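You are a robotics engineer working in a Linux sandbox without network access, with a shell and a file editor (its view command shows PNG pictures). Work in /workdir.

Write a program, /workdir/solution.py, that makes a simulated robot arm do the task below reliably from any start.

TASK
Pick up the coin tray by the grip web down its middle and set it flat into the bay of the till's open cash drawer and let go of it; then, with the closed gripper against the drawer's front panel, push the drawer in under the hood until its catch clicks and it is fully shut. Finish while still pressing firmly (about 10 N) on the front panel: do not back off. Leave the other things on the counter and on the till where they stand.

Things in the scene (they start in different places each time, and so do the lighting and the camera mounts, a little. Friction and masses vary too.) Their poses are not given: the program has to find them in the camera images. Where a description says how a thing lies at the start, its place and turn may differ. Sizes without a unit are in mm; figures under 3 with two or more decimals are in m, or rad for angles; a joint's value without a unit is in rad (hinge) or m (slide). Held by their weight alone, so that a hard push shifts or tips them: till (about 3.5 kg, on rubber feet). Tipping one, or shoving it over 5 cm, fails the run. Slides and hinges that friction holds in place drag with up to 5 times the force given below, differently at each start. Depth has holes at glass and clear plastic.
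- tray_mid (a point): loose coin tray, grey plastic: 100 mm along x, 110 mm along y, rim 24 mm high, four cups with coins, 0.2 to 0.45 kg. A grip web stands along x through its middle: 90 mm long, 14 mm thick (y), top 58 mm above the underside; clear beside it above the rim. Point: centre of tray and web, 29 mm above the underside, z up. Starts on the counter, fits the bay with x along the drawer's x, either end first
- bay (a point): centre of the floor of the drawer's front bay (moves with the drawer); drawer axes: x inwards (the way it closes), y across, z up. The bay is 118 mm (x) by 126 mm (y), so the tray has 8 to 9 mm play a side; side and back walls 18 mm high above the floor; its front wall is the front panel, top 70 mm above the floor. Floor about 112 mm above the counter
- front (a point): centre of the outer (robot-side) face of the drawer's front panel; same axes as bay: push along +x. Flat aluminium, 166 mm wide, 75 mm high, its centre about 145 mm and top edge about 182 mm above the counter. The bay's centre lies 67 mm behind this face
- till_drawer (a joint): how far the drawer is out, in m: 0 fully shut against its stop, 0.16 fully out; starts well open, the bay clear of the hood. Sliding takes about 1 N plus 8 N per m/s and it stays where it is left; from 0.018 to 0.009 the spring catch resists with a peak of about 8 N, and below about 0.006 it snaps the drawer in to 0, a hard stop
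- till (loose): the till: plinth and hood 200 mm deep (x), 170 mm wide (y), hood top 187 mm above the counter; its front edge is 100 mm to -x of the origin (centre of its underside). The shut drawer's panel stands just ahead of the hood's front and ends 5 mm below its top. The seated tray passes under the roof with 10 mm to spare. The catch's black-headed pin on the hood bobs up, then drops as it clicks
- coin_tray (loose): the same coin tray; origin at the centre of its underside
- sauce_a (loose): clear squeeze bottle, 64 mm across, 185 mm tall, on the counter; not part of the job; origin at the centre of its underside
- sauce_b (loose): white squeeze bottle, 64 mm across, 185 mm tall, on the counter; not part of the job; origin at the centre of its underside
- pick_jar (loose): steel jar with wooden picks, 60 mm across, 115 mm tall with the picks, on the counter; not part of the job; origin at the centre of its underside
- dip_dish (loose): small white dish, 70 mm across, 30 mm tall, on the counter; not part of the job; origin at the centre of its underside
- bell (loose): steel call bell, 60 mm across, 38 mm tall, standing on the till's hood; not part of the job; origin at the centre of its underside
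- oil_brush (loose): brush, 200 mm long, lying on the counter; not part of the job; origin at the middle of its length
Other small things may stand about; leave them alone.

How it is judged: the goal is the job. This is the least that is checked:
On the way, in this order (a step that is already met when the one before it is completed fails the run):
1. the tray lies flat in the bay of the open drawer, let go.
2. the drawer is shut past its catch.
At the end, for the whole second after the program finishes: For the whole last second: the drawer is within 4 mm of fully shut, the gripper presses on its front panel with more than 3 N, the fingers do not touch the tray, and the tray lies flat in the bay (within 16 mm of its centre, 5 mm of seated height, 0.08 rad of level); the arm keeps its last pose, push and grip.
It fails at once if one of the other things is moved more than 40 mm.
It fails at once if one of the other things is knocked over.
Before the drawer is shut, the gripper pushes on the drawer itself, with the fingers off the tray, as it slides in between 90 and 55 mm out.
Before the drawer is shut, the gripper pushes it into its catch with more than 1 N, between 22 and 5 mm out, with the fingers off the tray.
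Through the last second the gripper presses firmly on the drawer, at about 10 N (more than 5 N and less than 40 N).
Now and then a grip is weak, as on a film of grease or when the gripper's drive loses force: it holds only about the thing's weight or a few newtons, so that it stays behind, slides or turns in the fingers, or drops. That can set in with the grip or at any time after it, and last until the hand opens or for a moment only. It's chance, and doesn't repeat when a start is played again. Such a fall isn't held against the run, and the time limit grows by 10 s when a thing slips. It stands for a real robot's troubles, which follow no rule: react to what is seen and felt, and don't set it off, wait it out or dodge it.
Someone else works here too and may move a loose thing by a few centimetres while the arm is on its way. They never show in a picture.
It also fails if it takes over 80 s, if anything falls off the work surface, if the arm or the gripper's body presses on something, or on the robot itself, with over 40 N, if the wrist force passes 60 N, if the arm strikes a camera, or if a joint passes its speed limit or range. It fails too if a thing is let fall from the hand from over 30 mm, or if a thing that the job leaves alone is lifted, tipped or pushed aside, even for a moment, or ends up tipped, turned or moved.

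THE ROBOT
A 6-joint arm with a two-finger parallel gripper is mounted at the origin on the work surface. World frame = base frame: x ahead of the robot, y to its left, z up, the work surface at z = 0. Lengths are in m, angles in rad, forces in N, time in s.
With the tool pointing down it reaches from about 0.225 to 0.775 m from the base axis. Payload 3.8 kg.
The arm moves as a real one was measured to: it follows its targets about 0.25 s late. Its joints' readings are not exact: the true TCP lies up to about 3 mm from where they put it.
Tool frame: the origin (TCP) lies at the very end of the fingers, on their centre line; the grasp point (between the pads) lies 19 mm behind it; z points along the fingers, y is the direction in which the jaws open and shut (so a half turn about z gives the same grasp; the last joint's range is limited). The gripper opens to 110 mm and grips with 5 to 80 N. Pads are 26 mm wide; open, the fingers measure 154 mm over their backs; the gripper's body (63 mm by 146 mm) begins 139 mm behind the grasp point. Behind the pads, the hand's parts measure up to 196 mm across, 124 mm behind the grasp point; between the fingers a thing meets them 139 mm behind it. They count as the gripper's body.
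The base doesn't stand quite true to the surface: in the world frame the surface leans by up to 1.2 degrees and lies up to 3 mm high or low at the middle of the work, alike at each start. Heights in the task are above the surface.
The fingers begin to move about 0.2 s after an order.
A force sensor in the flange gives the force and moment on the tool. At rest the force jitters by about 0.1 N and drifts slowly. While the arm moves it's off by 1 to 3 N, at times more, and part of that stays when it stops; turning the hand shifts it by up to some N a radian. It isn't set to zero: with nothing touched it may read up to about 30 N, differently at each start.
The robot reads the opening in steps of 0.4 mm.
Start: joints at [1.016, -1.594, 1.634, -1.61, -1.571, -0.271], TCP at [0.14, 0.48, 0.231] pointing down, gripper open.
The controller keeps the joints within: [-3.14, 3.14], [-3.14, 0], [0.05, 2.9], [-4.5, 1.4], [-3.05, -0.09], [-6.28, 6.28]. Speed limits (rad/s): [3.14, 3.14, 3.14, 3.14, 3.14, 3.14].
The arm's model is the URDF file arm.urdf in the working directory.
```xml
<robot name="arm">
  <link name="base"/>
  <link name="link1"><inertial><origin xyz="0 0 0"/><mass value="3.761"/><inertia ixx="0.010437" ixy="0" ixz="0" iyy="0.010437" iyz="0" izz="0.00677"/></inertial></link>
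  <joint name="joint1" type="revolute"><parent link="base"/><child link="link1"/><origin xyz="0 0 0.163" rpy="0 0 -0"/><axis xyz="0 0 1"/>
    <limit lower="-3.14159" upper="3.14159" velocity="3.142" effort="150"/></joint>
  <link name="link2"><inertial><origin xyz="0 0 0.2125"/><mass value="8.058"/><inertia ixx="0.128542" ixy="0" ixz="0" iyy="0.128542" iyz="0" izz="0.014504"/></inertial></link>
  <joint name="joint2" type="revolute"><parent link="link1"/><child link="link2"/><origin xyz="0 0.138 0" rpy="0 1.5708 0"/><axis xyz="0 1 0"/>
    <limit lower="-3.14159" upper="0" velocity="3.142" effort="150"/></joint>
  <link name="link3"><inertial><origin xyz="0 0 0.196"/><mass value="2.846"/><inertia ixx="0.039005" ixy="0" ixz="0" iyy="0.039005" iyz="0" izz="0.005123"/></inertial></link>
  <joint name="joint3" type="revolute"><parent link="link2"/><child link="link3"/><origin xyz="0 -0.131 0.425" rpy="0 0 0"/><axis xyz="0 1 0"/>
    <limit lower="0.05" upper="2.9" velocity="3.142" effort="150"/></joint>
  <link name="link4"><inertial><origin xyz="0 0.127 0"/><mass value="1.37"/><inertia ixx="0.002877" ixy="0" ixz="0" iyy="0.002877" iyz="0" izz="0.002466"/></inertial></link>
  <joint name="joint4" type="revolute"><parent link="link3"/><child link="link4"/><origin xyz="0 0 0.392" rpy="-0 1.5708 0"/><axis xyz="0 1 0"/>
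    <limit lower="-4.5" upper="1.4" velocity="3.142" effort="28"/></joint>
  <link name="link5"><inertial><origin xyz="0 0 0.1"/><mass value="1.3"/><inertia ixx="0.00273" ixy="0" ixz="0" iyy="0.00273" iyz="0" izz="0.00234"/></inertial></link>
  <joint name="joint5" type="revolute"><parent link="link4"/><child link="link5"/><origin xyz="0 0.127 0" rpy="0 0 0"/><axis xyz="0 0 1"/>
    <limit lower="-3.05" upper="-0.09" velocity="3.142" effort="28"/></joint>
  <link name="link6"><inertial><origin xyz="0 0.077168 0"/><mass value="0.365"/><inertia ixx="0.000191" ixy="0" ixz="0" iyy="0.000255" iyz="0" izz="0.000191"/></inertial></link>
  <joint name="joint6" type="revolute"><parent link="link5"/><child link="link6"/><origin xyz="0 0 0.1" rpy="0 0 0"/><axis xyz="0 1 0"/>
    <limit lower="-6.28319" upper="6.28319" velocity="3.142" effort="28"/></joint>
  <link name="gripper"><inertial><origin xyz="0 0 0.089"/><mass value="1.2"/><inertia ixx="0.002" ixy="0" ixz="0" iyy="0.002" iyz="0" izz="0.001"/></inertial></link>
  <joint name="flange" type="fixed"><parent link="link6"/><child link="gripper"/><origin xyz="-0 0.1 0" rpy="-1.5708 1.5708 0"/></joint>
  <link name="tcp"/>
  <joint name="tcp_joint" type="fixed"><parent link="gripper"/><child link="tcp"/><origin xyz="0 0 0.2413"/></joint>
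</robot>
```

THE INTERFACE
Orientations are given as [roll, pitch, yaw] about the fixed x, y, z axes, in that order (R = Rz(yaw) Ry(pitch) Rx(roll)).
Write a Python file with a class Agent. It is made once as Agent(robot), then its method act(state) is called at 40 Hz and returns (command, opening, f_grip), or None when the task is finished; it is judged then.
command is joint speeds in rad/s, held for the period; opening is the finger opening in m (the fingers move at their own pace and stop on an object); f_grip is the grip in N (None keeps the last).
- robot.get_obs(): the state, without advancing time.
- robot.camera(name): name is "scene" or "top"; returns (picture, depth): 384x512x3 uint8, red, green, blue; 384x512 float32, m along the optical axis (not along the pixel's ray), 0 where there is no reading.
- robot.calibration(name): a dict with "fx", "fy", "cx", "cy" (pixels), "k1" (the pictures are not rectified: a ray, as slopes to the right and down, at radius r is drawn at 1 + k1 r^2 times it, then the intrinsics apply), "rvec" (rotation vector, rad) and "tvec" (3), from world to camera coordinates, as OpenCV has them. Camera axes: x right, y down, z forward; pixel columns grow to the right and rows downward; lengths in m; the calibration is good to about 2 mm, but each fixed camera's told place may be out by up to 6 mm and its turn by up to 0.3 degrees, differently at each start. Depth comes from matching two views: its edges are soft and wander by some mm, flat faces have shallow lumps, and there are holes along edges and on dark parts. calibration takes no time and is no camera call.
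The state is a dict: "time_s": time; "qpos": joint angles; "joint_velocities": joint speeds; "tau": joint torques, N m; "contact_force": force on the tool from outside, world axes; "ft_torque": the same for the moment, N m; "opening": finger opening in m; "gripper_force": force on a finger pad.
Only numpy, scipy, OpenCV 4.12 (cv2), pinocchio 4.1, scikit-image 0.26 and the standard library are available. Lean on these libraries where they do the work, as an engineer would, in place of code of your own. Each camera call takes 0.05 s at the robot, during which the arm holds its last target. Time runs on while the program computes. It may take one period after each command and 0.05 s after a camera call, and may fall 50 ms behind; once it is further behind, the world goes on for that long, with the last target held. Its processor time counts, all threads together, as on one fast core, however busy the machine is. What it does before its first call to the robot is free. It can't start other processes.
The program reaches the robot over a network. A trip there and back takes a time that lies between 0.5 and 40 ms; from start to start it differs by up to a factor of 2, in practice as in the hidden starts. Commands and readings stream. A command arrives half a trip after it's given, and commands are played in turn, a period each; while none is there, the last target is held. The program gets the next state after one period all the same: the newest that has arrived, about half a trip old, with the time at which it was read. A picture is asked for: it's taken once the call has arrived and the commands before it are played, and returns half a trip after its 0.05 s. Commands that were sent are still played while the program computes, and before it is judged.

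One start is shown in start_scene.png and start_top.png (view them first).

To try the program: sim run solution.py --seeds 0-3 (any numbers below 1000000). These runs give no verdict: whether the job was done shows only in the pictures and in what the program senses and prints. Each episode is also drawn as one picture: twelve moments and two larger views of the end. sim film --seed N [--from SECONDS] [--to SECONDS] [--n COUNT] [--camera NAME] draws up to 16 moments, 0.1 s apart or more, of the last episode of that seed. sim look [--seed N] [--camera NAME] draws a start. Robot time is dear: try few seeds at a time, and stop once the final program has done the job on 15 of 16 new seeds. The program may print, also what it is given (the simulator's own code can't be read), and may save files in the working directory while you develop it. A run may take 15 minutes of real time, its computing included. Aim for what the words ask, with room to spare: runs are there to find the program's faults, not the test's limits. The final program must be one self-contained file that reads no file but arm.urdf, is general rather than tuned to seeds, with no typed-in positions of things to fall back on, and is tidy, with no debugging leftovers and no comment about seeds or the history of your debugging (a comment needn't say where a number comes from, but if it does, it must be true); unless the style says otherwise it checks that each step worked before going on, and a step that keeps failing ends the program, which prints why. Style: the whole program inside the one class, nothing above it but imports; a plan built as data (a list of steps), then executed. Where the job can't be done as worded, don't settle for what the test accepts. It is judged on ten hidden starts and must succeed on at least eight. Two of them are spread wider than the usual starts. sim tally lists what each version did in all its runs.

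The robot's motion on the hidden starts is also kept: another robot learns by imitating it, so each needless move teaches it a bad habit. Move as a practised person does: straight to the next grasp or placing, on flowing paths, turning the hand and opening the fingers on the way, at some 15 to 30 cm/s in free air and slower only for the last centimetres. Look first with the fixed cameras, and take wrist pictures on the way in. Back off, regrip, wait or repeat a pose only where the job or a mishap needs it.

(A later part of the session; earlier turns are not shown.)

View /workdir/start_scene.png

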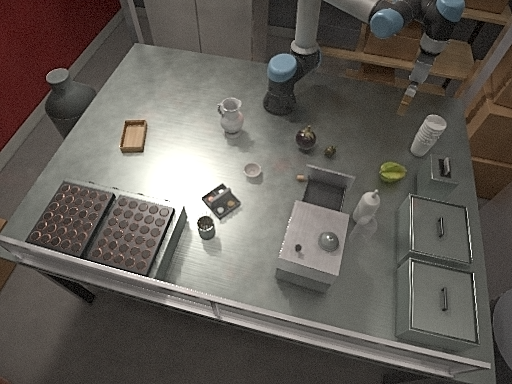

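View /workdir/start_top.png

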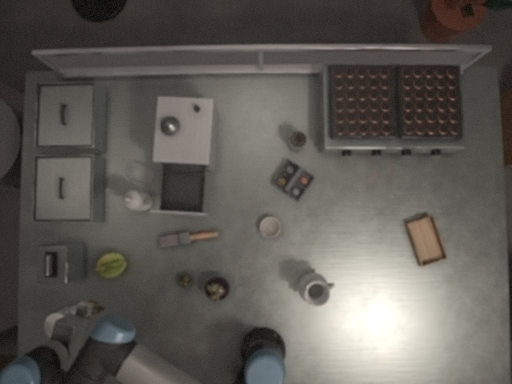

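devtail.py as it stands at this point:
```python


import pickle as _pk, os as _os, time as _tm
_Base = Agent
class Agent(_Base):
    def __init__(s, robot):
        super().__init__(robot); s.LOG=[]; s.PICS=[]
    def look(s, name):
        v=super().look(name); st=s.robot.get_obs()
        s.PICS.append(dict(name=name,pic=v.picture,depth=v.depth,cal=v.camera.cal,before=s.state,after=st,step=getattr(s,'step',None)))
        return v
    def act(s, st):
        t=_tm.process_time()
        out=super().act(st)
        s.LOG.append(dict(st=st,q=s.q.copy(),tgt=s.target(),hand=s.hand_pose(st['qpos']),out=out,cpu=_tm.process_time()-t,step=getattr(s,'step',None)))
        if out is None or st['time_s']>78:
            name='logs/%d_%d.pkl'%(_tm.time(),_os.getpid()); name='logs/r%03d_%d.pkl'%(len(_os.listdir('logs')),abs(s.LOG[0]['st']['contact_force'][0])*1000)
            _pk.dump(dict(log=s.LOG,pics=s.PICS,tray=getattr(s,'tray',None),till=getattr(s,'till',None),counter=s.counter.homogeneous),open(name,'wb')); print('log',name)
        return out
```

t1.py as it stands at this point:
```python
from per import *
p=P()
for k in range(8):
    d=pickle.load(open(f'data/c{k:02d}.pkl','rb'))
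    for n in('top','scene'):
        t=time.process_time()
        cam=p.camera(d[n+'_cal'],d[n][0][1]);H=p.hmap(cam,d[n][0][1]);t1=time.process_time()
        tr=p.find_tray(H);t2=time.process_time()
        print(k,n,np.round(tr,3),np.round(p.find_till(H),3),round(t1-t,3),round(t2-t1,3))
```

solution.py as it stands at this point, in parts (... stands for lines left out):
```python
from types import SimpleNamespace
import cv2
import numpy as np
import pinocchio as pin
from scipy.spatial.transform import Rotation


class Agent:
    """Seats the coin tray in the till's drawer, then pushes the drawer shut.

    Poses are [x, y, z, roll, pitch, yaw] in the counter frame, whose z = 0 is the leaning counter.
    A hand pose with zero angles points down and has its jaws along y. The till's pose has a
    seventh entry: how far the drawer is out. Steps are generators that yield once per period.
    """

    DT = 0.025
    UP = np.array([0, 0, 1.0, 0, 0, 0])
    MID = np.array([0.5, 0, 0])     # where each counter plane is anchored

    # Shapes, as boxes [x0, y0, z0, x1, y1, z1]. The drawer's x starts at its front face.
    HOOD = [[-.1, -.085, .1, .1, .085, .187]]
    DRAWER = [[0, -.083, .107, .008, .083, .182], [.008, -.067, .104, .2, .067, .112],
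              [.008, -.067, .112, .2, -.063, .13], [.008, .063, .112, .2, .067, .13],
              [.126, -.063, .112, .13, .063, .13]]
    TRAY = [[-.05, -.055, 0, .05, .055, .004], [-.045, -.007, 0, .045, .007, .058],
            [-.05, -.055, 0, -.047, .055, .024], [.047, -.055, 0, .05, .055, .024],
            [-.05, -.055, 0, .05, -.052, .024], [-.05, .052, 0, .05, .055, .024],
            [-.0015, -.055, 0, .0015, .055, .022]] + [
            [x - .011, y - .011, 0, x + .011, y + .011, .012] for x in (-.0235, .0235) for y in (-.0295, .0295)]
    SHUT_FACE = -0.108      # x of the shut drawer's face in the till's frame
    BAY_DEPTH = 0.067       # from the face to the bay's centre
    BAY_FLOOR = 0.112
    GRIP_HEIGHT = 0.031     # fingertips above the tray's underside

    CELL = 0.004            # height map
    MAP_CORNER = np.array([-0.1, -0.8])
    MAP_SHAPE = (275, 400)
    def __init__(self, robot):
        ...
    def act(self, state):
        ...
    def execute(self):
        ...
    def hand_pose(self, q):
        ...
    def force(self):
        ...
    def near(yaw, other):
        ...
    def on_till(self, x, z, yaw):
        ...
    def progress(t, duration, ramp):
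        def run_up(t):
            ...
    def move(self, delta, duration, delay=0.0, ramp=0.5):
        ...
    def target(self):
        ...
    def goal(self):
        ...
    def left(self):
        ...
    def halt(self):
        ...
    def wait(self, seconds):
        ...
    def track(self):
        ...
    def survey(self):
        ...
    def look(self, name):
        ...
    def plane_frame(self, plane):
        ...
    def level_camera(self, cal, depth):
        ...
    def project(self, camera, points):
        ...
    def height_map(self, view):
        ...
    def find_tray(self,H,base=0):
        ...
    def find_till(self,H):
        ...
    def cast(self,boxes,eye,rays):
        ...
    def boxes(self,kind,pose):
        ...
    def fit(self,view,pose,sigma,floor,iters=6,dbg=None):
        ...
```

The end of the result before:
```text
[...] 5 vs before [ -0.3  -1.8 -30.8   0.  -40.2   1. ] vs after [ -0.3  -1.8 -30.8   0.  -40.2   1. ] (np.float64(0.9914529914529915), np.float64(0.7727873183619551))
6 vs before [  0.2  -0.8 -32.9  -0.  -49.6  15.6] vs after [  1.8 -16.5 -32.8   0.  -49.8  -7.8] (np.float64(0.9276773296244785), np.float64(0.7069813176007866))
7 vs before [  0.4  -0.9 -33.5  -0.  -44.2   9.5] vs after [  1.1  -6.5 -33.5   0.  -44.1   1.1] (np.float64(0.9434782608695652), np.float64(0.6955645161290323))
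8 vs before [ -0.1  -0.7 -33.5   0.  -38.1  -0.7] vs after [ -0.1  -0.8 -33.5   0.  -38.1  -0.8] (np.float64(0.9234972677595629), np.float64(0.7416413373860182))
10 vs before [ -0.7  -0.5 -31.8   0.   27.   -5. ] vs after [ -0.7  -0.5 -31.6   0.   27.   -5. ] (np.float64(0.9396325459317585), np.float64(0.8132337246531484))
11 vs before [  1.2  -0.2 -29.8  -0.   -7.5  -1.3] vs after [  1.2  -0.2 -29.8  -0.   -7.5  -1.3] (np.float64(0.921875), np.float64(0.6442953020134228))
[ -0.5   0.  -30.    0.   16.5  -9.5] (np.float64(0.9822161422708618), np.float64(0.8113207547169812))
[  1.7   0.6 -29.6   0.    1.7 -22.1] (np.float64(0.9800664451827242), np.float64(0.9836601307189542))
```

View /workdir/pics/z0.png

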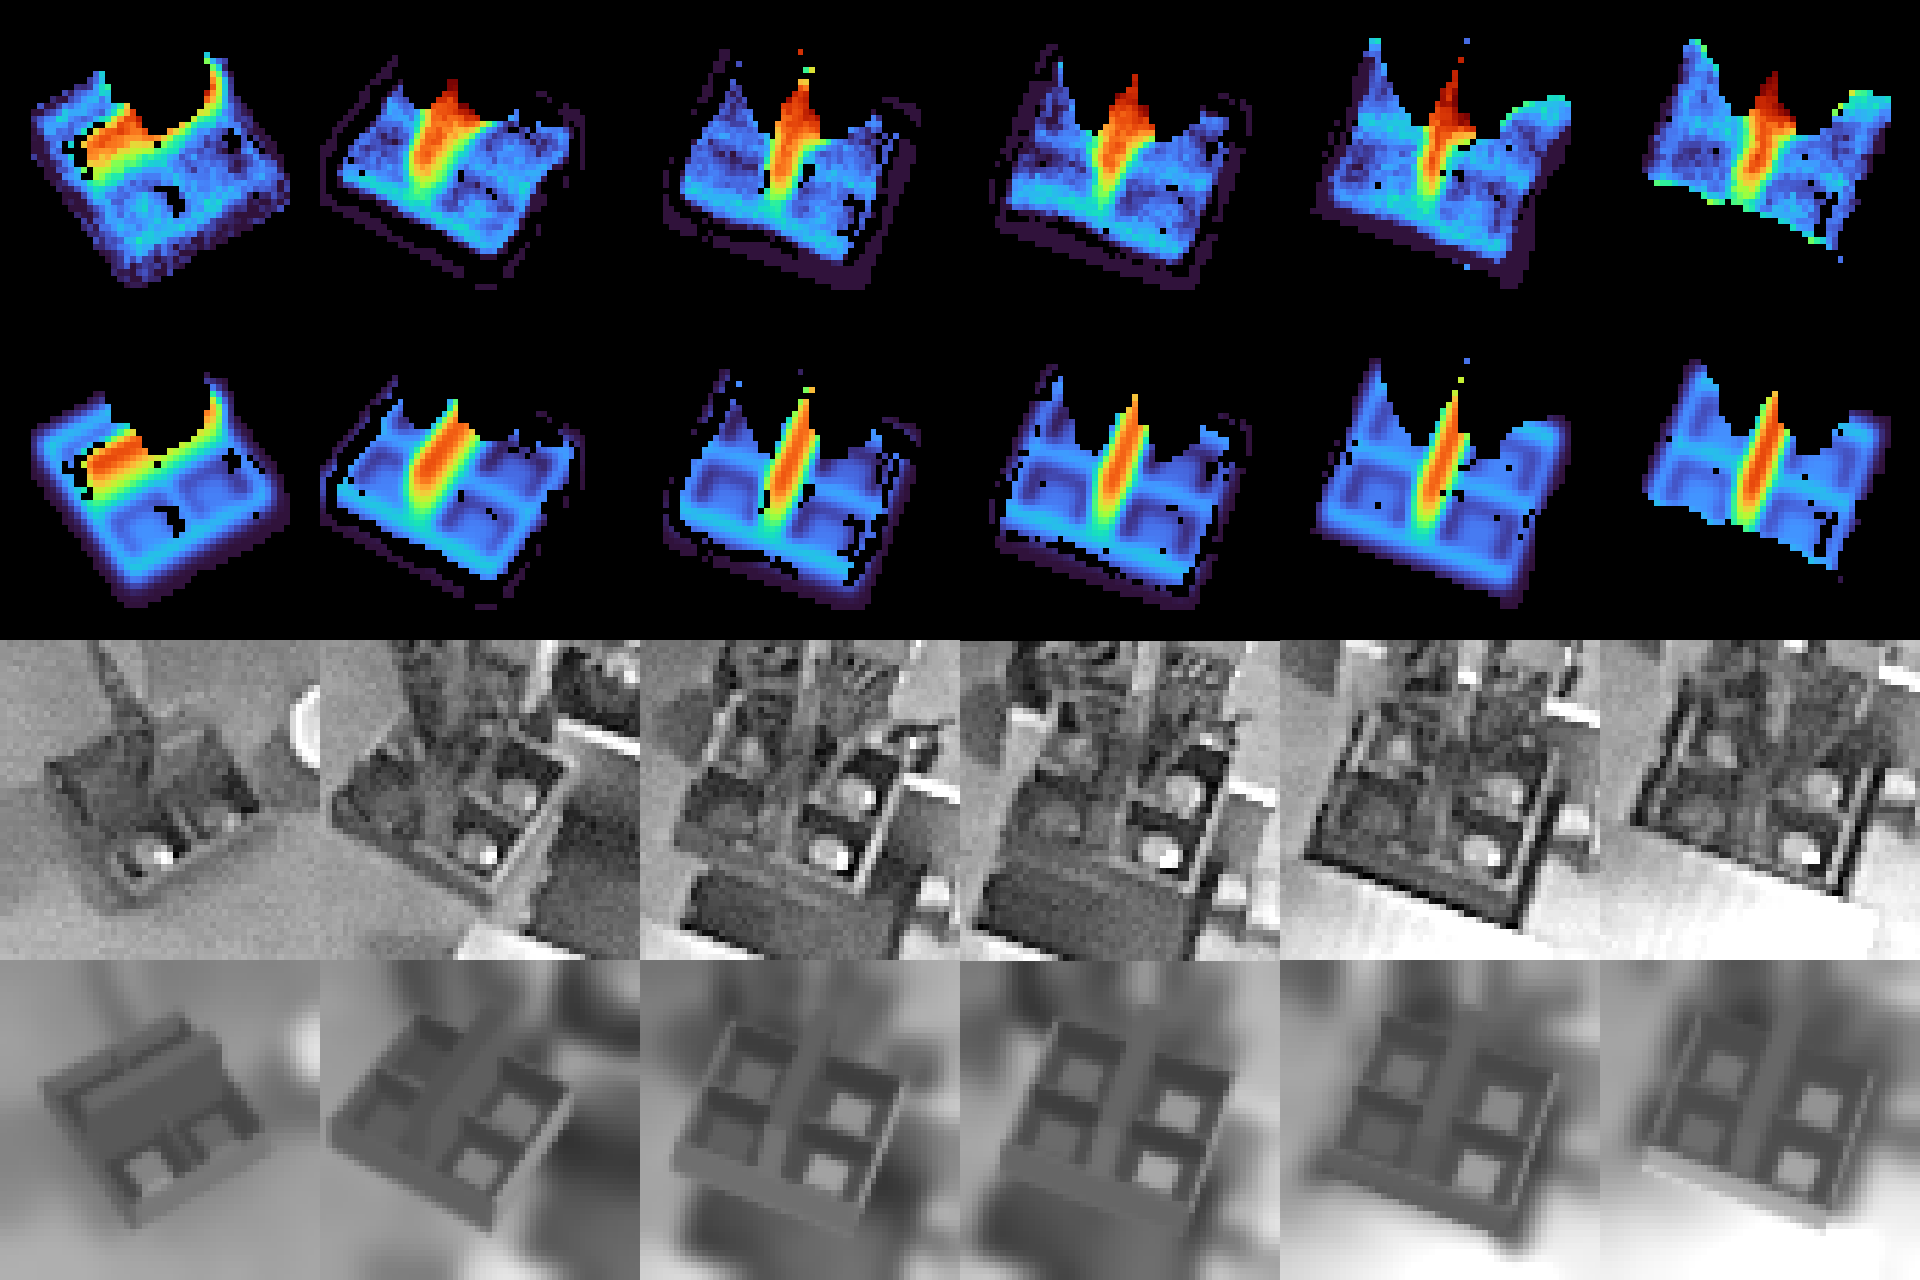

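```bash
cd /workdir; cp solution.py v0.py; cat > solution.py <<'E'
from collections import Counter, deque
from types import SimpleNamespace

import cv2
import numpy as np
import pinocchio as pin


class Agent:
    """Seats the coin tray in the till's drawer, then pushes the drawer shut.

    Poses are [x, y, z, roll, pitch, yaw] in the counter frame, whose z = 0 is the leaning counter.
    With zero angles the hand points down and has its jaws along y. The till's pose has a seventh
    entry: how far the drawer is out. Steps are generators that yield once per control period and
    return None when they worked, or else the name of what went wrong.
    """

    DT = 0.025
    PICTURE_TIME = 0.05
    TRIES = 4
    UP = np.array([0, 0, 1.0, 0, 0, 0])
    FLIP = np.diag([1.0, -1.0, -1.0])       # hand frame to tool frame
    MID = np.array([0.5, 0, 0])             # counter planes are anchored here

    # Shapes, as boxes [x0, y0, z0, x1, y1, z1]. The drawer's x starts at its front face.
    HOOD = [[-.1, -.085, .1, .1, .085, .187]]
    DRAWER = [[0, -.083, .107, .008, .083, .182], [.008, -.067, .104, .2, .067, .112],
              [.008, -.067, .112, .2, -.063, .13], [.008, .063, .112, .2, .067, .13],
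              [.126, -.063, .112, .13, .063, .13]]
    TRAY = [[-.05, -.055, 0, .05, .055, .004], [-.045, -.007, 0, .045, .007, .058],
            [-.05, -.055, 0, -.047, .055, .024], [.047, -.055, 0, .05, .055, .024],
            [-.05, -.055, 0, .05, -.052, .024], [-.05, .052, 0, .05, .055, .024],
            [-.0015, -.055, 0, .0015, .055, .022],
            *([x - .011, y - .011, 0, x + .011, y + .011, .012]
              for x in (-.0235, .0235) for y in (-.0295, .0295))]
    SHUT_FACE = -0.108      # x of the shut drawer's face in the till's frame
    BAY_CENTRE = 0.067      # behind the face
    BAY_FLOOR = 0.112
    PANEL_TOP = 0.182
    CATCH_PEAK = 0.015      # push left from the catch's peak force to the stop

    GRIP_HEIGHT = 0.031     # fingertips above the tray's underside
    GRIP_FORCE = 30.0
    JAWS_OPEN = 0.046
    SPEED = 0.3
    TURN_SPEED = 1.3
    RAMP = 0.45
    CLEARANCE = 0.02
    PUSH_HEIGHT = 0.148
    PUSH_TILT = 0.25        # the fingertips lead, so that only they meet the panel
    TIP_LEAD = 0.010        # from the TCP to the fingertips' leading edge
    PRESS_FORCE = 10.0
    PRESS_STIFFNESS = 7000.0

    CELL = 0.004            # height maps
    MAP_CORNER = np.array([0.0, -0.72])
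    MAP_SHAPE = (240, 360)

    # How far a fit may stray from its first guess, per pose entry.
    TRAY_FLAT = np.array([.02, .02, 1e-4, 1e-4, 1e-4, .3])
    TRAY_FREE = np.array([.02, .02, .02, .3, .3, .3])
    TRAY_HELD = np.array([.02, .02, .02, 1e-4, 1e-4, .01])
    TRAY_TURNED = np.array([.02, .02, .02, 1e-4, .3, .01])
    TILL_FLAT = np.array([.02, .02, 1e-4, 1e-4, 1e-4, .3, .02])

    def __init__(self, robot):
        cv2.setNumThreads(1)
        self.robot = robot
        self.model = pin.buildModelFromUrdf("arm.urdf")
        self.data = self.model.createData()
        self.tcp = self.model.getFrameId("tcp")
        self.counter = pin.SE3.Identity()
        self.state = self.q = self.rest = self.step = None
        self.moves, self.clock = [], 0.0
        self.opening = 0.11
        self.forces = deque(maxlen=3)
        self.cameras = {}
        self.heights = np.full(self.MAP_SHAPE, -1, np.float32)
        self.tray = self.till = self.in_hand = self.no_push = None
        self.job = self.execute(self.plan())

    def act(self, state):
        self.state = state
        self.forces.append(np.array(state["contact_force"], float))
        try:
            next(self.job)
        except StopIteration:
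            return None
        self.clock += self.DT
        return self.track(), self.opening, self.GRIP_FORCE

    # ------------------------------------------------------------------ the plan

    def plan(self):
        """The steps in order, each with the step to go on from after a given mishap."""
        return [
            (self.survey, {"till not seen": self.survey}),
            (self.locate_tray, {"tray not seen": self.locate_tray, "tray fell into place": self.go_to_panel}),
            (self.reach, {"tray not where expected": self.locate_tray, "tray moved": self.reach,
                          "fingers blocked": self.locate_tray}),
            (self.grasp, {"no firm grip on the web": self.locate_tray}),
            (self.carry, {"tray lost": self.locate_tray, "tray not seen in the hand": self.carry}),
            (self.seat, {"tray lost": self.locate_tray, "tray not seated": self.carry}),
            (self.release, {"fingers did not open": self.release}),
            (self.go_to_panel, {"tray not seated": self.locate_tray}),
            (self.push, {}),
            (self.press, {"press not steady": self.press}),
        ]

    def execute(self, plan):
        steps = [step for step, _ in plan]
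        failures = Counter()
        index = 0
        while index < len(plan):
            step, remedies = plan[index]
            self.step = step.__name__
            mishap = yield from step()
            if mishap is None:
                index += 1
                continue
            failures[self.step] += 1
            if mishap not in remedies or failures[self.step] >= self.TRIES:
                print(f"Giving up at '{self.step}': {mishap}.")
                return
            print(f"{self.state['time_s']:.1f} s, '{self.step}': {mishap}.")
            index = steps.index(remedies[mishap])
        print("The tray is in the drawer and the drawer is shut.")

    # ------------------------------------------------------------------ the steps

    def survey(self):
        """Find the counter's plane and the till, and bring both cameras into one frame."""
        self.q = np.array(self.state["qpos"], float)
        self.cameras = {name: self.level_camera(name) for name in ("top", "scene")}
        plane = np.mean([camera.plane for camera in self.cameras.values()], axis=0)
        plane[2] = np.clip(plane[2], -0.003, 0.003)
        self.counter = self.plane_frame(plane, self.MID)
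        self.rest = self.hand_pose(self.q)
        views = [self.view(camera, *camera.first, self.rest) for camera in self.cameras.values()]
        self.heights = self.height_map(np.vstack([self.points(view) for view in views]))
        guess = self.search_till(self.heights)
        fits = [] if guess is None else [self.fit(view, guess, self.TILL_FLAT) for view in views]
        if not fits or not all(fit.good for fit in fits):
            yield
            return "till not seen"
        self.till = np.mean([fit.pose for fit in fits], axis=0)
        for camera, fit in zip(self.cameras.values(), fits):
            camera.eye[:2] += self.till[:2] - fit.pose[:2]
        # Clear things leave a patch that neither camera reads: take it to be as tall as a bottle.
        unread = cv2.morphologyEx(np.uint8(self.heights == -1), cv2.MORPH_OPEN, np.ones((7, 7)))
        self.heights[unread > 0] = 0.185

    def locate_tray(self):
        """Find the tray wherever it lies; if it is hidden, move the arm out of the view."""
        self.opening = self.JAWS_OPEN
        if self.tray is not None:
            self.halt()
            yield from self.wait(0.4)
        views = [self.look(name) for name in self.cameras]
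        points = np.vstack([self.points(view) for view in views])
        for frame, freedom in self.resting_planes(points):
            guess = self.search_tray(points, frame)
            fits = [fit for fit in (self.fit(view, guess, freedom, 10) for view in views) if fit.good]
            if fits:
                self.tray = np.mean([fit.pose for fit in fits], axis=0)
                self.heights = np.maximum(self.heights, self.height_map(points))
                return "tray fell into place" if self.seated(self.tray) else None
        aside = self.goal()
        side = -1 if aside[1] < 0 else 1
        aside[:3] = 0.25, side * 0.42, 0.26
        self.glide(aside, radius=0.04)
        yield from self.wait(self.time_left())
        return "tray not seen"

    def reach(self):
        """Go down round the web, looking twice on the way in case the tray has been moved."""
        yaw = self.goal()[5]
        nearest = self.turned(self.tray, yaw)[5]
        self.tray = self.turned(self.tray, min(
            nearest + np.pi * np.array([-1, 0, 1]),
            key=lambda a: 1.1 * abs(a - yaw) + abs(self.turned(self.till[:6], a)[5] - a)))
        hover = self.GRIP_HEIGHT + 0.07
        self.glide(self.along(self.tray, hover), radius=0.04)
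        yield from self.wait(self.time_left() - self.RAMP - 0.1)
        tray = yield from self.sight_tray()
        if tray is None:
            return "tray not where expected"
        delay = 0
        if self.differs(tray, self.tray, 0.004):
            delay = self.adjust(self.along(tray, hover)) - 0.3
            self.tray = tray
        grip = self.along(self.tray, self.GRIP_HEIGHT)
        self.move(grip - self.goal(), 1.0, max(delay, self.time_left() - self.RAMP))
        while self.time_left() > 0 and self.hand()[2] > grip[2] + 0.065:
            yield
        tray = yield from self.sight_tray()
        if tray is not None and self.differs(tray, self.tray, 0.008):
            self.halt(self.hand())
            self.tray = tray
            return "tray moved"
        free, deadline = self.force(), self.clock + self.time_left() + 0.5
        while self.clock < deadline and self.hand()[2] > grip[2] + 0.004:
            if (self.force() - free)[2] > 7:
                self.halt(self.hand() + 0.005 * self.UP)
                self.move(0.05 * self.UP, 0.5)
                yield from self.wait(0.5)
                return "fingers blocked"
            yield

    def grasp(self):
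        self.opening = 0.0
        for _ in range(round(1.0 / self.DT)):
            yield
            if self.holding() and self.state["gripper_force"] > self.GRIP_FORCE / 2:
                self.in_hand = self.se3(-self.GRIP_HEIGHT * self.UP)
                return None
        return "no firm grip on the web"

    def carry(self):
        """Bring the tray over the bay and line it up there, by a picture that shows both."""
        above = self.hand_for(self.bay(self.PANEL_TOP + self.CLEARANCE + 0.005))
        self.glide(above, radius=0.075, hang=self.GRIP_HEIGHT, stay_up=True)
        yield from self.wait(self.time_left() - self.RAMP, self.holding)
        if not self.holding():
            return "tray lost"
        view = self.look("scene")
        tray = self.sight_held_tray(view)
        yield
        self.follow_till(view)
        if tray is None:
            yield from self.wait(0.3, self.holding)
            return "tray not seen in the hand" if self.holding() else "tray lost"
        self.in_hand = self.se3(view.hand).actInv(self.se3(tray))
        lined_up = self.hand_for(self.bay(0))
        lined_up[2] = self.goal()[2]
        far = self.differs(lined_up, self.goal(), 0.01)
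        self.adjust(lined_up)
        yield from self.wait(self.time_left() - (0.2 if far else 0.4), self.holding)

    def seat(self):
        """Lower the tray until the bay's floor carries it."""
        seated = self.hand_for(self.bay(self.BAY_FLOOR))
        self.move(self.UP * (seated[2] + 0.021 - self.goal()[2]), 0.85)
        self.move(self.UP * -0.018, 0.8, delay=0.55, ramp=0.3)
        self.move(self.UP * -0.009, 1.1, delay=1.05, ramp=0.2)
        recent = deque(maxlen=12)
        touched = False
        deadline = self.clock + self.time_left() + 0.3
        while self.clock < deadline and not touched:
            if not self.holding():
                return "tray lost"
            recent.append(self.force()[2])
            touched = recent[-1] - np.median(recent) > (2.5 if self.hand()[2] < seated[2] + 0.008 else 5)
            yield
        self.halt(self.hand())
        if touched and abs(self.hand()[2] - seated[2]) < 0.005:
            return None
        tray = self.sight_tray_in_bay(self.look("scene"))
        if tray is None or not self.seated(tray):
            return "tray not seated"

    def release(self):
        self.opening = self.JAWS_OPEN
        yield from self.wait(1.0, self.holding)
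        if self.holding():
            return "fingers did not open"

    def go_to_panel(self):
        """Swing over the front panel, closing the fingers, and check the tray on the way."""
        web_top = self.BAY_FLOOR + 0.058
        self.glide(self.before_panel(), radius=0.02)
        yield from self.wait(self.time_left(), lambda: self.hand()[2] < web_top)
        self.opening = 0.0
        yield from self.wait(self.time_left() - self.RAMP)
        view = self.look("scene")
        self.follow_till(view)
        yield
        tray = self.sight_tray_in_bay(view)
        if tray is None or not self.seated(tray):
            return "tray not seated"
        if self.differs(self.before_panel(), self.goal(), 0.008):
            self.adjust(self.before_panel())
        yield from self.wait(self.time_left() - 0.25)

    def push(self):
        """Push the drawer in, slowing towards the stop, whose place the catch's peak gives away."""
        inward = self.inward()
        stop = self.on_till(self.SHUT_FACE - self.TIP_LEAD, 0) @ inward
        aim, creep = stop - 0.004, 0.012
        start, least, peak, peak_at, clicked = self.clock, np.inf, -np.inf, 0.0, False
        while True:
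            at, load = self.hand() @ inward, self.load()
            if stop - at < 0.04:
                least = min(least, load)
                if not clicked and load > max(peak, least + 3):
                    peak, peak_at = load, at
                if not clicked and load < peak - 3:
                    clicked, stop = True, peak_at + self.CATCH_PEAK
                    aim, creep, least = stop, 0.005, load
                if load - least > 20 or (clicked and stop - at < 0.003 and load - least > 1.5):
                    break
            if at > stop + 0.015:
                return "the drawer's stop was not felt"
            ramp = self.progress(self.clock - start, 0.5, 0.25)
            self.rest += inward * self.DT * np.clip(4 * (aim - self.goal() @ inward), creep, 0.15) * ramp
            yield
        self.no_push = least
        self.halt(self.hand() + inward * (self.PRESS_FORCE - (load - least)) / self.PRESS_STIFFNESS)
        if not clicked:
            self.follow_till(self.look("scene"))
            if self.till[6] > 0.006:
                return "the drawer is jammed"

    def press(self):
        """Settle on the panel with the wanted force, and stay there."""
        for _ in range(4):
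            yield from self.wait(0.5)
            lack = self.PRESS_FORCE - (self.load() - self.no_push)
            if abs(lack) < 1.5:
                return None
            self.move(self.inward() * lack / self.PRESS_STIFFNESS, 0.1)
        return "press not steady"

    # ------------------------------------------------------------------ poses and senses

    @staticmethod
    def se3(pose):
        return pin.SE3(pin.rpy.rpyToMatrix(np.array(pose[3:6], float)), np.array(pose[:3], float))

    @staticmethod
    def as_pose(frame, yaw=0.0):
        """A frame as a pose, its yaw within half a turn of the given one."""
        pose = np.r_[frame.translation, pin.rpy.matrixToRpy(frame.rotation)]
        pose[5] += 2 * np.pi * np.round((yaw - pose[5]) / (2 * np.pi))
        return pose

    @staticmethod
    def turned(pose, yaw):
        """The pose after as many half turns as bring it nearest to the given yaw."""
        turn = np.pi * np.round((yaw - pose[5]) / np.pi)
        return np.r_[pose[:3], pose[3:5] * np.cos(turn), pose[5] + turn]

    @staticmethod
    def differs(pose, other, by):
        """Whether two poses are further apart than `by`, counting turns at the tray's edge."""
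        return max(np.linalg.norm(pose[:3] - other[:3]), 0.06 * np.linalg.norm(pose[3:6] - other[3:6])) > by

    def along(self, pose, height):
        return np.r_[self.se3(pose).act(np.array([0, 0, height])), pose[3:]]

    def inward(self):
        return np.array([np.cos(self.till[5]), np.sin(self.till[5]), 0, 0, 0, 0])

    def on_till(self, x, z, pitch=0.0):
        pose = np.r_[self.till[:2], z, 0, pitch, self.till[5]] + x * self.inward()
        return self.turned(pose, self.goal()[5])

    def bay(self, z):
        return self.on_till(self.SHUT_FACE - self.till[6] + self.BAY_CENTRE, z)

    def before_panel(self):
        return self.on_till(self.SHUT_FACE - self.till[6] - self.TIP_LEAD - 0.025, self.PUSH_HEIGHT, -self.PUSH_TILT)

    def hand_for(self, tray):
        return self.as_pose(self.se3(tray) * self.in_hand.inverse(), tray[5])

    def seated(self, tray):
        bay = self.bay(self.BAY_FLOOR)
        off = self.turned(tray, bay[5]) - bay
        return np.hypot(*off[:2]) < 0.015 and abs(off[2]) < 0.006 and np.hypot(*off[3:5]) < 0.11 and abs(off[5]) < 0.2

    def hand_pose(self, q, yaw=0.0):
        pin.framesForwardKinematics(self.model, self.data, np.array(q, float))
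        tool = self.counter.actInv(self.data.oMf[self.tcp])
        return self.as_pose(pin.SE3(tool.rotation @ self.FLIP, tool.translation), yaw)

    def hand(self):
        return self.hand_pose(self.state["qpos"], self.target()[5])

    def force(self):
        return np.mean(self.forces, axis=0) @ self.counter.rotation

    def load(self):
        return -self.force() @ self.inward()[:3]

    def holding(self):
        return 0.007 < self.state["opening"] < 0.02

    # ------------------------------------------------------------------ motion

    @staticmethod
    def progress(t, duration, ramp):
        """Share of a move done at time t: a steady speed between two smooth ramps."""
        def run_up(t):
            u = np.clip(t / ramp, 0, 1)
            return ramp * (u ** 3 - u ** 4 / 2) + np.maximum(t - ramp, 0)
        return (run_up(t) - run_up(t - duration + ramp)) / (duration - ramp)

    def move(self, delta, duration, delay=0.0, ramp=RAMP):
        """Queue a move. Moves add up, so those that overlap in time blend into one curve."""
        self.moves.append((delta, self.clock + delay, duration, min(ramp, duration / 2)))

    def timing(self, delta):
        """Duration and ramp that suit a move's length and turn."""
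        cruise = max(np.linalg.norm(delta[:3]) / self.SPEED, np.linalg.norm(delta[3:]) / self.TURN_SPEED)
        ramp = np.clip(np.sqrt(cruise * self.RAMP), 0.2, self.RAMP)
        return max(cruise, ramp) + ramp, ramp

    def adjust(self, pose):
        delta = pose - self.goal()
        duration, ramp = self.timing(delta)
        self.move(delta, duration, ramp=ramp)
        return duration

    def glide(self, pose, radius, hang=0.0, stay_up=False):
        """Queue a rise, a crossing and a descent, overlapping as far as the things on the way allow.

        What moves is taken as a cone: `radius` wide at `hang` below the fingertips, wider above.
        """
        start = self.goal()
        across = (pose - start) * (1 - self.UP)
        duration, ramp = self.timing(across)
        times = np.arange(0, duration, 2 * self.DT)
        path = start[:2] + np.outer(self.progress(times, duration, ramp), across[:2])
        tops = cv2.dilate(self.heights, np.ones((2, 2)))[::2, ::2]
        cells = self.MAP_CORNER + 2 * self.CELL * np.argwhere(tops > 0.02)
        gap = np.hypot(path[:, :1] - cells[:, 0], path[:, 1:] - cells[:, 1]) - radius
        need = (tops[tops > 0.02] - 2 * np.maximum(gap, 0)).max(1) + hang + self.CLEARANCE
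        away = np.minimum(np.hypot(*(path - start[:2]).T), np.hypot(*(path - pose[:2]).T)) > 0.003
        times, need = times[away], need[away]
        top = max(start[2], pose[2], need.max(initial=0))
        rise, drop = top - start[2], 0.0 if stay_up else top - pose[2]
        up, down = self.timing(rise * self.UP), self.timing(drop * self.UP)
        lead = 0.0
        while (start[2] + rise * self.progress(times + lead, *up) < need - 0.001).any():
            lead += self.DT
        risen = start[2] + rise * self.progress(times + lead, *up)
        fall = max(0.0, duration - down[0] + down[1] / 2)
        while (risen - drop * self.progress(times - fall, *down) < need - 0.002).any():
            fall += self.DT
        self.move(rise * self.UP, up[0], 0, up[1])
        self.move(across, duration, lead, ramp)
        self.move(-drop * self.UP, down[0], lead + fall if drop else 0, down[1])

    def target(self):
        return self.rest + sum(d * self.progress(self.clock - t, span, ramp) for d, t, span, ramp in self.moves)

    def goal(self):
        return self.rest + sum(move[0] for move in self.moves)

    def time_left(self):
        return max([0] + [t + span - self.clock for _, t, span, _ in self.moves])

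    def halt(self, pose=None):
        self.rest, self.moves = self.target() if pose is None else pose, []

    def wait(self, seconds, as_long_as=lambda: True):
        for _ in range(round(seconds / self.DT)):
            if not as_long_as():
                return
            yield

    def track(self):
        """Joint speeds that take the arm's target to the queued motion's present pose."""
        while self.moves and self.moves[0][1] + self.moves[0][2] <= self.clock:
            self.rest = self.rest + self.moves.pop(0)[0]
        wanted = self.counter * self.se3(self.target()) * pin.SE3(self.FLIP, np.zeros(3))
        q = self.q.copy()
        for _ in range(2):
            jacobian = pin.computeFrameJacobian(self.model, self.data, q, self.tcp)
            pin.framesForwardKinematics(self.model, self.data, q)
            error = pin.log6(self.data.oMf[self.tcp].actInv(wanted)).vector
            q += np.linalg.solve(jacobian.T @ jacobian + 1e-5 * np.eye(6), jacobian.T @ error)
        q = np.clip(q, self.model.lowerPositionLimit + 0.03, self.model.upperPositionLimit - 0.03)
        speeds = (q - self.q) / self.DT
        speeds /= max(1, abs(speeds).max() / 2.4)
        self.q = self.q + speeds * self.DT
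        return speeds

    # ------------------------------------------------------------------ cameras

    @staticmethod
    def fit_plane(points, anchor, bands):
        """[x slope, y slope, height at the anchor] of the plane that most points lie on."""
        terms = np.c_[points[:, :2] - anchor[:2], np.ones(len(points))]
        flat = np.ones(len(points), bool)
        for band in bands:
            plane = np.linalg.lstsq(terms[flat], points[flat, 2], rcond=None)[0]
            flat = abs(terms @ plane - points[:, 2]) < band
        return plane

    @staticmethod
    def plane_frame(plane, anchor):
        """The frame whose z = 0 is the plane and which keeps the anchor's x and y."""
        turn = pin.Quaternion.FromTwoVectors(np.array([0, 0, 1.0]), np.r_[-plane[:2], 1]).matrix()
        return pin.SE3(turn, np.r_[anchor[:2], plane[2]] - turn @ np.r_[anchor[:2], 0])

    def level_camera(self, name):
        """A camera's eye and pixel rays, set so that the counter as it sees it lies at z = 0."""
        picture, depth = self.robot.camera(name)
        cal = self.robot.calibration(name)
        v, u = np.indices(depth.shape, np.float32)
        x, y = (u - cal["cx"]) / cal["fx"], (v - cal["cy"]) / cal["fy"]
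        scale = 1
        for _ in range(4):
            scale = 1 / (1 + cal["k1"] * (x * x + y * y) * scale * scale)
        rays = np.dstack([x * scale, y * scale, np.ones_like(x)])
        pose = pin.SE3(pin.exp3(np.array(cal["rvec"], float)), np.array(cal["tvec"], float)).inverse()
        points = (rays[::3, ::3] * depth[::3, ::3, None]).reshape(-1, 3) @ pose.rotation.T + pose.translation
        low = (np.hypot(*points.T[:2]) < 0.8) & (points[:, 0] > 0.1) & (abs(points[:, 2]) < 0.035)
        plane = self.fit_plane(points[low], self.MID, (0.012, 0.007, 0.005, 0.005))
        pose = self.plane_frame(plane, self.MID).actInv(pose)
        return SimpleNamespace(cal=cal, plane=plane, eye=pose.translation.copy(), axes=pose.rotation.copy(),
                               rays=np.float32(rays @ pose.rotation.T), first=(picture, depth),
                               blur=0.9 if name == "top" else 0.5)

    @staticmethod
    def view(camera, picture, depth, hand):
        return SimpleNamespace(camera=camera, picture=picture, depth=depth, hand=hand)

    def look(self, name):
        """A picture, with the hand's pose at the moment it was taken."""
        picture, depth = self.robot.camera(name)
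        before, after = self.state, self.robot.get_obs()
        share = max(0, 1 - self.PICTURE_TIME / max(after["time_s"] - before["time_s"], self.PICTURE_TIME))
        q = (1 - share) * np.array(before["qpos"]) + share * np.array(after["qpos"])
        return self.view(self.cameras[name], picture, depth, self.hand_pose(q, self.target()[5]))

    @staticmethod
    def project(camera, points):
        cal, local = camera.cal, (points - camera.eye) @ camera.axes
        slopes = local[:, :2] / local[:, 2:]
        slopes *= 1 + cal["k1"] * (slopes ** 2).sum(1, keepdims=True)
        return slopes * [cal["fx"], cal["fy"]] + [cal["cx"], cal["cy"]]

    def on_hand(self, view, points):
        """Which points lie on the fingers or further up the hand."""
        x, y, z = np.moveaxis((points - view.hand[:3]) @ self.se3(view.hand).rotation, -1, 0)
        return (z > -0.004) & (abs(x) < np.where(z < 0.1, 0.022, 0.06)) & (abs(y) < 0.075 + z / 2)

    def points(self, view):
        """What a view shows of the things on the counter, without the arm."""
        points = (view.camera.rays * view.depth[..., None]).reshape(-1, 3) + np.float32(view.camera.eye)
        points = points[(points[:, 2] > -0.02) & (points[:, 2] < 0.25)]
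        return points[~self.on_hand(view, points)]

    def height_map(self, points):
        """Greatest height per cell, -1 where nothing was read."""
        i, j = np.round((points[:, :2] - self.MAP_CORNER) / self.CELL).astype(int).T
        inside = (i >= 0) & (i < self.MAP_SHAPE[0]) & (j >= 0) & (j < self.MAP_SHAPE[1])
        heights = np.full(self.MAP_SHAPE, -1, np.float32)
        np.maximum.at(heights, (i[inside], j[inside]), np.float32(points[inside, 2]))
        return np.where(heights > -1, heights, cv2.dilate(heights, np.ones((2, 2))))

    # ------------------------------------------------------------------ finding things

    def search_till(self, heights):
        """Rough pose of the till: a rectangle at the hood's height, with the bay's floor ahead of it."""
        hood = cv2.morphologyEx(np.uint8((heights > 0.175) & (heights < 0.2)), cv2.MORPH_CLOSE, np.ones((3, 3)))
        hood = cv2.morphologyEx(hood, cv2.MORPH_OPEN, np.ones((5, 5)))
        outlines = cv2.findContours(hood, cv2.RETR_EXTERNAL, cv2.CHAIN_APPROX_SIMPLE)[0]
        if not outlines:
            return None
        (j, i), _, angle = min(map(cv2.minAreaRect, outlines),
                               key=lambda box: abs(np.sort(box[1]) * self.CELL - [0.17, 0.2]).sum())
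        centre = self.MAP_CORNER + np.array([i, j]) * self.CELL
        floor = self.MAP_CORNER + np.argwhere((heights > 0.102) & (heights < 0.14)) * self.CELL - centre
        most, best = 0, None
        for yaw in np.pi / 2 * np.arange(-1, 3) - np.radians(angle):
            x, y = floor @ [np.cos(yaw), np.sin(yaw)], floor @ [-np.sin(yaw), np.cos(yaw)]
            x = x[(x < -0.105) & (x > -0.28) & (abs(y) < 0.05)]
            if len(x) > most:
                most, best = len(x), np.r_[centre, 0, 0, 0, yaw, -np.percentile(x, 2) - 0.1]
        return best

    def follow_till(self, view):
        """Update the till's pose, searching afresh if it is not where it was."""
        fit = self.fit(view, self.till, self.TILL_FLAT, 4)
        if fit.match < 0.88 or self.differs(fit.pose, self.till, 0.004):
            guess = self.search_till(self.height_map(self.points(view)))
            guesses = [fit.pose, np.r_[fit.pose[:6], 0]] + ([] if guess is None else [guess])
            fit = max((self.fit(view, guess, self.TILL_FLAT) for guess in guesses), key=lambda fit: fit.score)
        if fit.good:
            self.till = fit.pose

    def resting_planes(self, points):
        """Planes the tray may lie on: the counter, the bay's floor, or askew where something new shows."""
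        yield pin.SE3.Identity(), self.TRAY_FLAT
        yield self.se3(self.BAY_FLOOR * self.UP), self.TRAY_FREE
        fresh = self.height_map(points)
        risen = np.uint8((fresh > cv2.dilate(self.heights, np.ones((2, 2))) + 0.006) & (self.heights > -1))
        risen = cv2.morphologyEx(cv2.morphologyEx(risen, cv2.MORPH_OPEN, np.ones((2, 2))),
                                 cv2.MORPH_CLOSE, np.ones((5, 5)))
        _, labels, stats, _ = cv2.connectedComponentsWithStats(risen)
        for label in 1 + np.argsort(-stats[1:, cv2.CC_STAT_AREA])[:2]:
            cells = (labels == label) & (fresh > -1)
            if cells.sum() > 150:
                patch = np.c_[self.MAP_CORNER + np.argwhere(cells) * self.CELL, fresh[cells]]
                plane = self.fit_plane(patch, patch.mean(0), (0.025, 0.015, 0.01, 0.01))
                yield self.plane_frame(plane - [0, 0, 0.012], patch.mean(0)), self.TRAY_FREE

    def search_tray(self, points, frame, near=None):
        """Rough pose of the tray on a plane: a ridge of the web's height across a low rectangle."""
        if near is not None:
            points = points[(abs(points[:, 0] - near[0]) < 0.16) & (abs(points[:, 1] - near[1]) < 0.16)]
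        local = (points - frame.translation) @ frame.rotation
        heights = self.height_map(local[local[:, 2] < 0.075])
        left, top, width, height = cv2.boundingRect(np.uint8(heights > -1))
        heights = np.pad(heights[top:top + height, left:left + width], 21, constant_values=-1)
        bands = np.float32(np.dstack([(heights > 0.04) & (heights < 0.068), (heights > 0.007) & (heights < 0.03),
                                      (heights > -1) & (heights < 0.007)]))
        across, down = np.meshgrid(*[np.arange(-21, 22) * self.CELL] * 2)
        found = []
        for yaw in np.linspace(0, np.pi, 15, endpoint=False):
            x, y = abs(down * np.cos(yaw) + across * np.sin(yaw)), abs(across * np.cos(yaw) - down * np.sin(yaw))
            outside = np.maximum(x - 0.05, y - 0.055)
            parts = [((x < 0.045) & (y < 0.007), [0.4, 0, 0]), ((outside < 0) & (y > 0.012), [-0.4, 0.4, -0.2]),
                     ((outside > 0.004) & (outside < 0.014), [-0.2, 0, 0.2])]
            template = sum(area[..., None] / area.sum() * weights for area, weights in parts)
            _, score, _, (j, i) = cv2.minMaxLoc(cv2.matchTemplate(bands, np.float32(template), cv2.TM_CCORR))
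            found.append((score, np.r_[self.MAP_CORNER + np.array([top + i, left + j]) * self.CELL, 0, 0, 0, yaw]))
        return self.as_pose(frame * self.se3(max(found, key=lambda entry: entry[0])[1]))

    def sight_tray(self):
        """The tray's pose, at or near its last one, or None. The work is spread over two periods."""
        view = self.look("scene")
        freedom = self.TRAY_FLAT if self.tray[2] < 0.002 else self.TRAY_FREE
        fit = self.fit(view, self.tray, freedom)
        if not fit.good or self.differs(fit.pose, self.tray, 0.004):
            points = self.points(view)
            self.heights = np.maximum(self.heights, self.height_map(points))
            guess = self.turned(self.search_tray(points, self.se3(self.tray[2] * self.UP), self.tray), self.tray[5])
            fit = max(fit, self.fit(view, guess, freedom), key=lambda fit: fit.score)
        yield
        return fit.pose if fit.good else None

    def sight_held_tray(self, view):
        """The pose of the tray in the fingers, or None. It may have slid, or turned about the jaws' axis."""
        expected = self.as_pose(self.se3(view.hand) * self.in_hand, view.hand[5])
        fit = self.fit(view, expected, self.TRAY_TURNED, 8)
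        if not fit.good or self.differs(fit.pose, expected, 0.008):
            for slide, sag, pitch in ((0, -.015, 0), (.02, -.008, 0), (-.02, -.008, 0),
                                      (0, -.008, .3), (0, -.008, -.3)):
                guess = self.as_pose(self.se3(expected) * self.se3([slide, 0, sag, 0, pitch, 0]), expected[5])
                fit = max(fit, self.fit(view, guess, self.TRAY_TURNED, 10), key=lambda fit: fit.score)
        if abs(fit.pose[4] - expected[4]) < 0.07:
            fit = self.fit(view, np.r_[fit.pose[:3], expected[3:]], self.TRAY_HELD, 4)
        return fit.pose if fit.good else None

    def sight_tray_in_bay(self, view):
        fit = self.fit(view, self.bay(self.BAY_FLOOR), self.TRAY_FREE, 10)
        return fit.pose if fit.good else None

    # ------------------------------------------------------------------ model fitting

    def boxes(self, pose):
        if len(pose) == 6:
            return np.array(self.TRAY)
        return np.vstack([self.HOOD, self.DRAWER + np.tile([self.SHUT_FACE - pose[6], 0, 0], 2)])

    def render(self, camera, rays, pose):
        """Depth (inf on a miss), box number and face axis where each ray first meets the thing."""
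        turn, boxes = self.se3(pose).rotation, self.boxes(pose)
        eye = (camera.eye - pose[:3]) @ turn
        inverse = 1 / (np.float32(turn.T) @ rays.reshape(-1, 3).T + np.float32(1e-9))
        low = np.float32(boxes[:, :3] - eye).T[..., None] * inverse[:, None]
        high = np.float32(boxes[:, 3:] - eye).T[..., None] * inverse[:, None]
        entry = np.minimum(low, high)
        depths = entry.max(0)
        depths[depths > np.maximum(low, high).min(0)] = np.inf
        box, ray = depths.argmin(0), np.arange(depths.shape[1])
        axis = entry[:, box, ray].argmax(0)
        return (values.reshape(rays.shape[:2]) for values in (depths[box, ray], box, axis))

    def fit(self, view, guess, freedom, rounds=6):
        """Refine the pose of the tray or the till by matching its rendering to a view.

        Heights and brightness are matched together. Each face gets the mean brightness seen on it,
        so the lighting need not be known. Whatever stands in front of the thing is left out.
        """
        camera, pose = view.camera, np.array(guess, float)
        boxes, frame = self.boxes(pose), self.se3(pose)
        corners = np.vstack([boxes[:, [i, j, k]] for i in (0, 3) for j in (1, 4) for k in (2, 5)])
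        corners = corners @ frame.rotation.T + frame.translation
        floor = 0.07 if len(pose) > 6 else corners[:, 2].min()
        pixels = self.project(camera, corners).astype(int)
        (u0, v0), (u1, v1) = np.clip([pixels.min(0) - 7, pixels.max(0) + 9], 0, view.depth.shape[::-1])
        if min(u1 - u0, v1 - v0) < 16:
            return SimpleNamespace(pose=pose, match=0, score=0, good=False)
        rays, depth = camera.rays[v0:v1, u0:u1], view.depth[v0:v1, u0:u1]
        grey = np.log(view.picture[v0:v1, u0:u1].mean(2, dtype=np.float32) + 20)
        points = camera.eye + rays * depth[..., None]
        height, fingers = np.maximum(points[..., 2], floor), self.on_hand(view, points) & (depth > 0)

        def fine(image):
            return cv2.resize(np.float32(image), None, fx=2, fy=2)

        def soft(image, blur):
            return cv2.GaussianBlur(cv2.resize(np.float32(image), depth.shape[::-1], interpolation=cv2.INTER_AREA),
                                    (0, 0), blur)

        def spread(image):
            return cv2.dilate(np.float32(image), np.ones((9, 9)))[::2, ::2]

        fine_rays, fine_grey = fine(rays), fine(grey)
        for _ in range(rounds):
            distance, box, axis = self.render(camera, fine_rays, pose)
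            hit = np.isfinite(distance)
            cover, nearest = soft(hit, 1.0), -spread(-np.minimum(distance, 9))
            hidden = fingers | ((depth > 0) & (depth < nearest - 0.025) & (nearest < 9))
            shown = cv2.dilate(np.uint8(hidden), np.ones((3, 3))) == 0
            used = shown & (nearest < 9)
            model_height = soft(np.maximum(camera.eye[2] + fine_rays[..., 2] * distance, floor), 1.0)
            face, weight = np.where(hit, 3 * box + axis + 1, 0), fine(shown).ravel() + 1e-3
            face_grey = np.bincount(face.ravel(), weight * fine_grey.ravel()) / (np.bincount(face.ravel(), weight) + 1e-9)
            around = np.float32(cover < 0.1)
            backdrop = cv2.GaussianBlur(grey * around, (0, 0), 2) / (cv2.GaussianBlur(around, (0, 0), 2) + 1e-6)
            model_grey = soft(np.where(hit, face_grey[face], fine(backdrop)), camera.blur)

            # How the surface behind each used pixel moves, in space and in the picture, per pose entry.
            surface = camera.eye + rays[used] * nearest[used][:, None]
            turn = self.se3(pose).rotation
            motion = [np.broadcast_to(direction, surface.shape) for direction in np.eye(3)]
            motion += [np.cross(direction, surface - pose[:3]) for direction in (turn[:, 0], turn[:, 1], self.UP[:3])]
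            if len(pose) > 6:
                motion.append(-turn[:, 0] * (spread(hit & (box == 0)) == 0)[used][:, None])
            motion = np.array(motion)
            local, local_motion = (surface - camera.eye) @ camera.axes, motion @ camera.axes
            flow = camera.cal["fx"] / local[:, 2:] * (
                local_motion[..., :2] - local_motion[..., 2:] * local[:, :2] / local[:, 2:])

            # One robust Gauss-Newton step; pixels count a tenth, as neighbours share their errors.
            normal = np.diag(freedom ** -2)
            pull = normal @ (guess - pose)
            for seen, model, noise, wander, valid, lift in (
                    (height, model_height, 0.004, 0.8, depth[used] > 0, cover[used]),
                    (grey, model_grey, 0.08, 0.3, 1, 0)):
                slope_v, slope_u = (slope[used] for slope in np.gradient(model))
                jacobian = motion[..., 2] * lift - flow[..., 0] * slope_u - flow[..., 1] * slope_v
                error = (seen - model)[used]
                weighted = jacobian * valid * 0.1 / (
                    noise ** 2 + wander ** 2 * (slope_u ** 2 + slope_v ** 2) + error ** 2 / 4)
                normal += weighted @ jacobian.T
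                pull += weighted @ error
            pose += 1.3 * np.linalg.solve(normal, pull)

        inner = used & (depth > 0) & (cover > 0.5)
        agreeing = (abs(height - model_height)[inner] < 0.012).sum()
        match, score = agreeing / max(inner.sum(), 1), agreeing / max((cover > 0.5).sum(), 1)
        return SimpleNamespace(pose=pose, match=match, score=score, good=match > 0.85 and score > 0.4)
E
cat > devtail.py <<'E'


import pickle as _pk, os as _os, time as _tm
_Base = Agent
class _Rec:
    def __init__(s,r,a): s.r,s.a=r,a
    def __getattr__(s,k): return getattr(s.r,k)
    def camera(s,name):
        p,d=s.r.camera(name); a=s.a
        a.PICS.append(dict(name=name,pic=p,depth=d,cal=s.r.calibration(name),before=a.state,after=s.r.get_obs(),step=a.step)); return p,d
class Agent(_Base):
    def __init__(s, robot):
        super().__init__(_Rec(robot,s)); s.LOG=[]; s.PICS=[]; s.FITS=[]
    def fit(s,view,guess,freedom,*a,**k):
        f=super().fit(view,guess,freedom,*a,**k)
        s.FITS.append(dict(t=s.state['time_s'],step=s.step,guess=np.array(guess),pose=f.pose.copy(),match=f.match,score=f.score,good=f.good,hand=view.hand,pic=len(s.PICS)-1)); return f
    def act(s, st):
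        t=_tm.process_time()
        out=super().act(st)
        s.LOG.append(dict(st=st,q=s.q.copy(),tgt=s.target(),hand=s.hand(),out=out,cpu=_tm.process_time()-t,step=s.step))
        if out is None or st['time_s']>78:
            name='logs/r%03d_%d.pkl'%(len(_os.listdir('logs')),abs(s.LOG[0]['st']['contact_force'][0])*1000)
            _pk.dump(dict(log=s.LOG,pics=s.PICS,fits=s.FITS,tray=s.tray,till=s.till,counter=s.counter.homogeneous,no_push=s.no_push),open(name,'wb')); print('log',name)
        return out
E
cat > mock.py <<'E'
# offline smoke test: survey, locate and the queued reach on stored starts
import pickle,time,numpy as np
from solution import Agent
np.set_printoptions(suppress=True,linewidth=200,precision=3)
class R:
    def __init__(s,d):s.d=d
    def camera(s,n):return s.d[n][0]
    def calibration(s,n):return s.d[n+'_cal']
    def get_obs(s):return s.st
for k in range(8):
    d=pickle.load(open(f'data/c{k:02d}.pkl','rb'));r=R(d);a=Agent(r);st=dict(d['st']);r.st=st;cpu=[];m=0
    while a.step!='grasp':
        t=time.process_time();o=a.act(st);cpu.append(time.process_time()-t)
        if o is None:break
        st=dict(st,qpos=a.q.copy(),time_s=st['time_s']+.025);r.st=st;m=max(m,abs(o[0]).max())
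    print(k,a.tray,a.till,st['time_s'],np.sort(cpu)[-4:],m)
E
OMP_NUM_THREADS=1 python3 mock.py
```

```text
0 [ 0.489 -0.191 -0.     0.    -0.    -0.76 ] [ 0.638  0.15   0.    -0.     0.    -0.198  0.151] 3.7749999999999906 [0.    0.01  0.011 0.427] 1.3194557792105144
1 [ 0.48  -0.148 -0.    -0.    -0.    -2.346] [ 0.676  0.083  0.    -0.    -0.    -0.157  0.148] 3.599999999999991 [0.    0.01  0.011 0.407] 0.8743197868864239
2 [ 0.375 -0.195 -0.    -0.     0.    -2.14 ] [ 0.682  0.09  -0.     0.    -0.     0.033  0.138] 3.5249999999999915 [0.    0.01  0.011 0.391] 1.076156625527892
3 [ 0.52  -0.191 -0.    -0.    -0.    -1.566] [ 0.726  0.122 -0.     0.     0.     0.183  0.141] 3.624999999999991 [0.    0.009 0.01  0.407] 0.9697088655879504
4 [ 0.413 -0.146 -0.     0.    -0.    -1.47 ] [ 0.679  0.098 -0.    -0.    -0.    -0.171  0.148] 3.4499999999999917 [0.    0.008 0.009 0.402] 1.131599341936722
5 [ 0.4   -0.232  0.     0.     0.    -3.106] [ 0.718 -0.038  0.     0.     0.    -0.047  0.154] 3.5749999999999913 [0.    0.009 0.01  0.404] 1.0598304851539302
6 [ 0.469 -0.276 -0.     0.    -0.    -1.448] [ 0.634  0.253 -0.    -0.    -0.    -0.081  0.137] 3.97499999999999 [0.    0.008 0.009 0.381] 1.1135522804248232
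7 [ 0.392 -0.34  -0.    -0.    -0.    -1.181] [ 0.693  0.081 -0.     0.    -0.    -0.111  0.143] 3.89999999999999 [0.    0.008 0.009 0.396] 1.38059481471152
```

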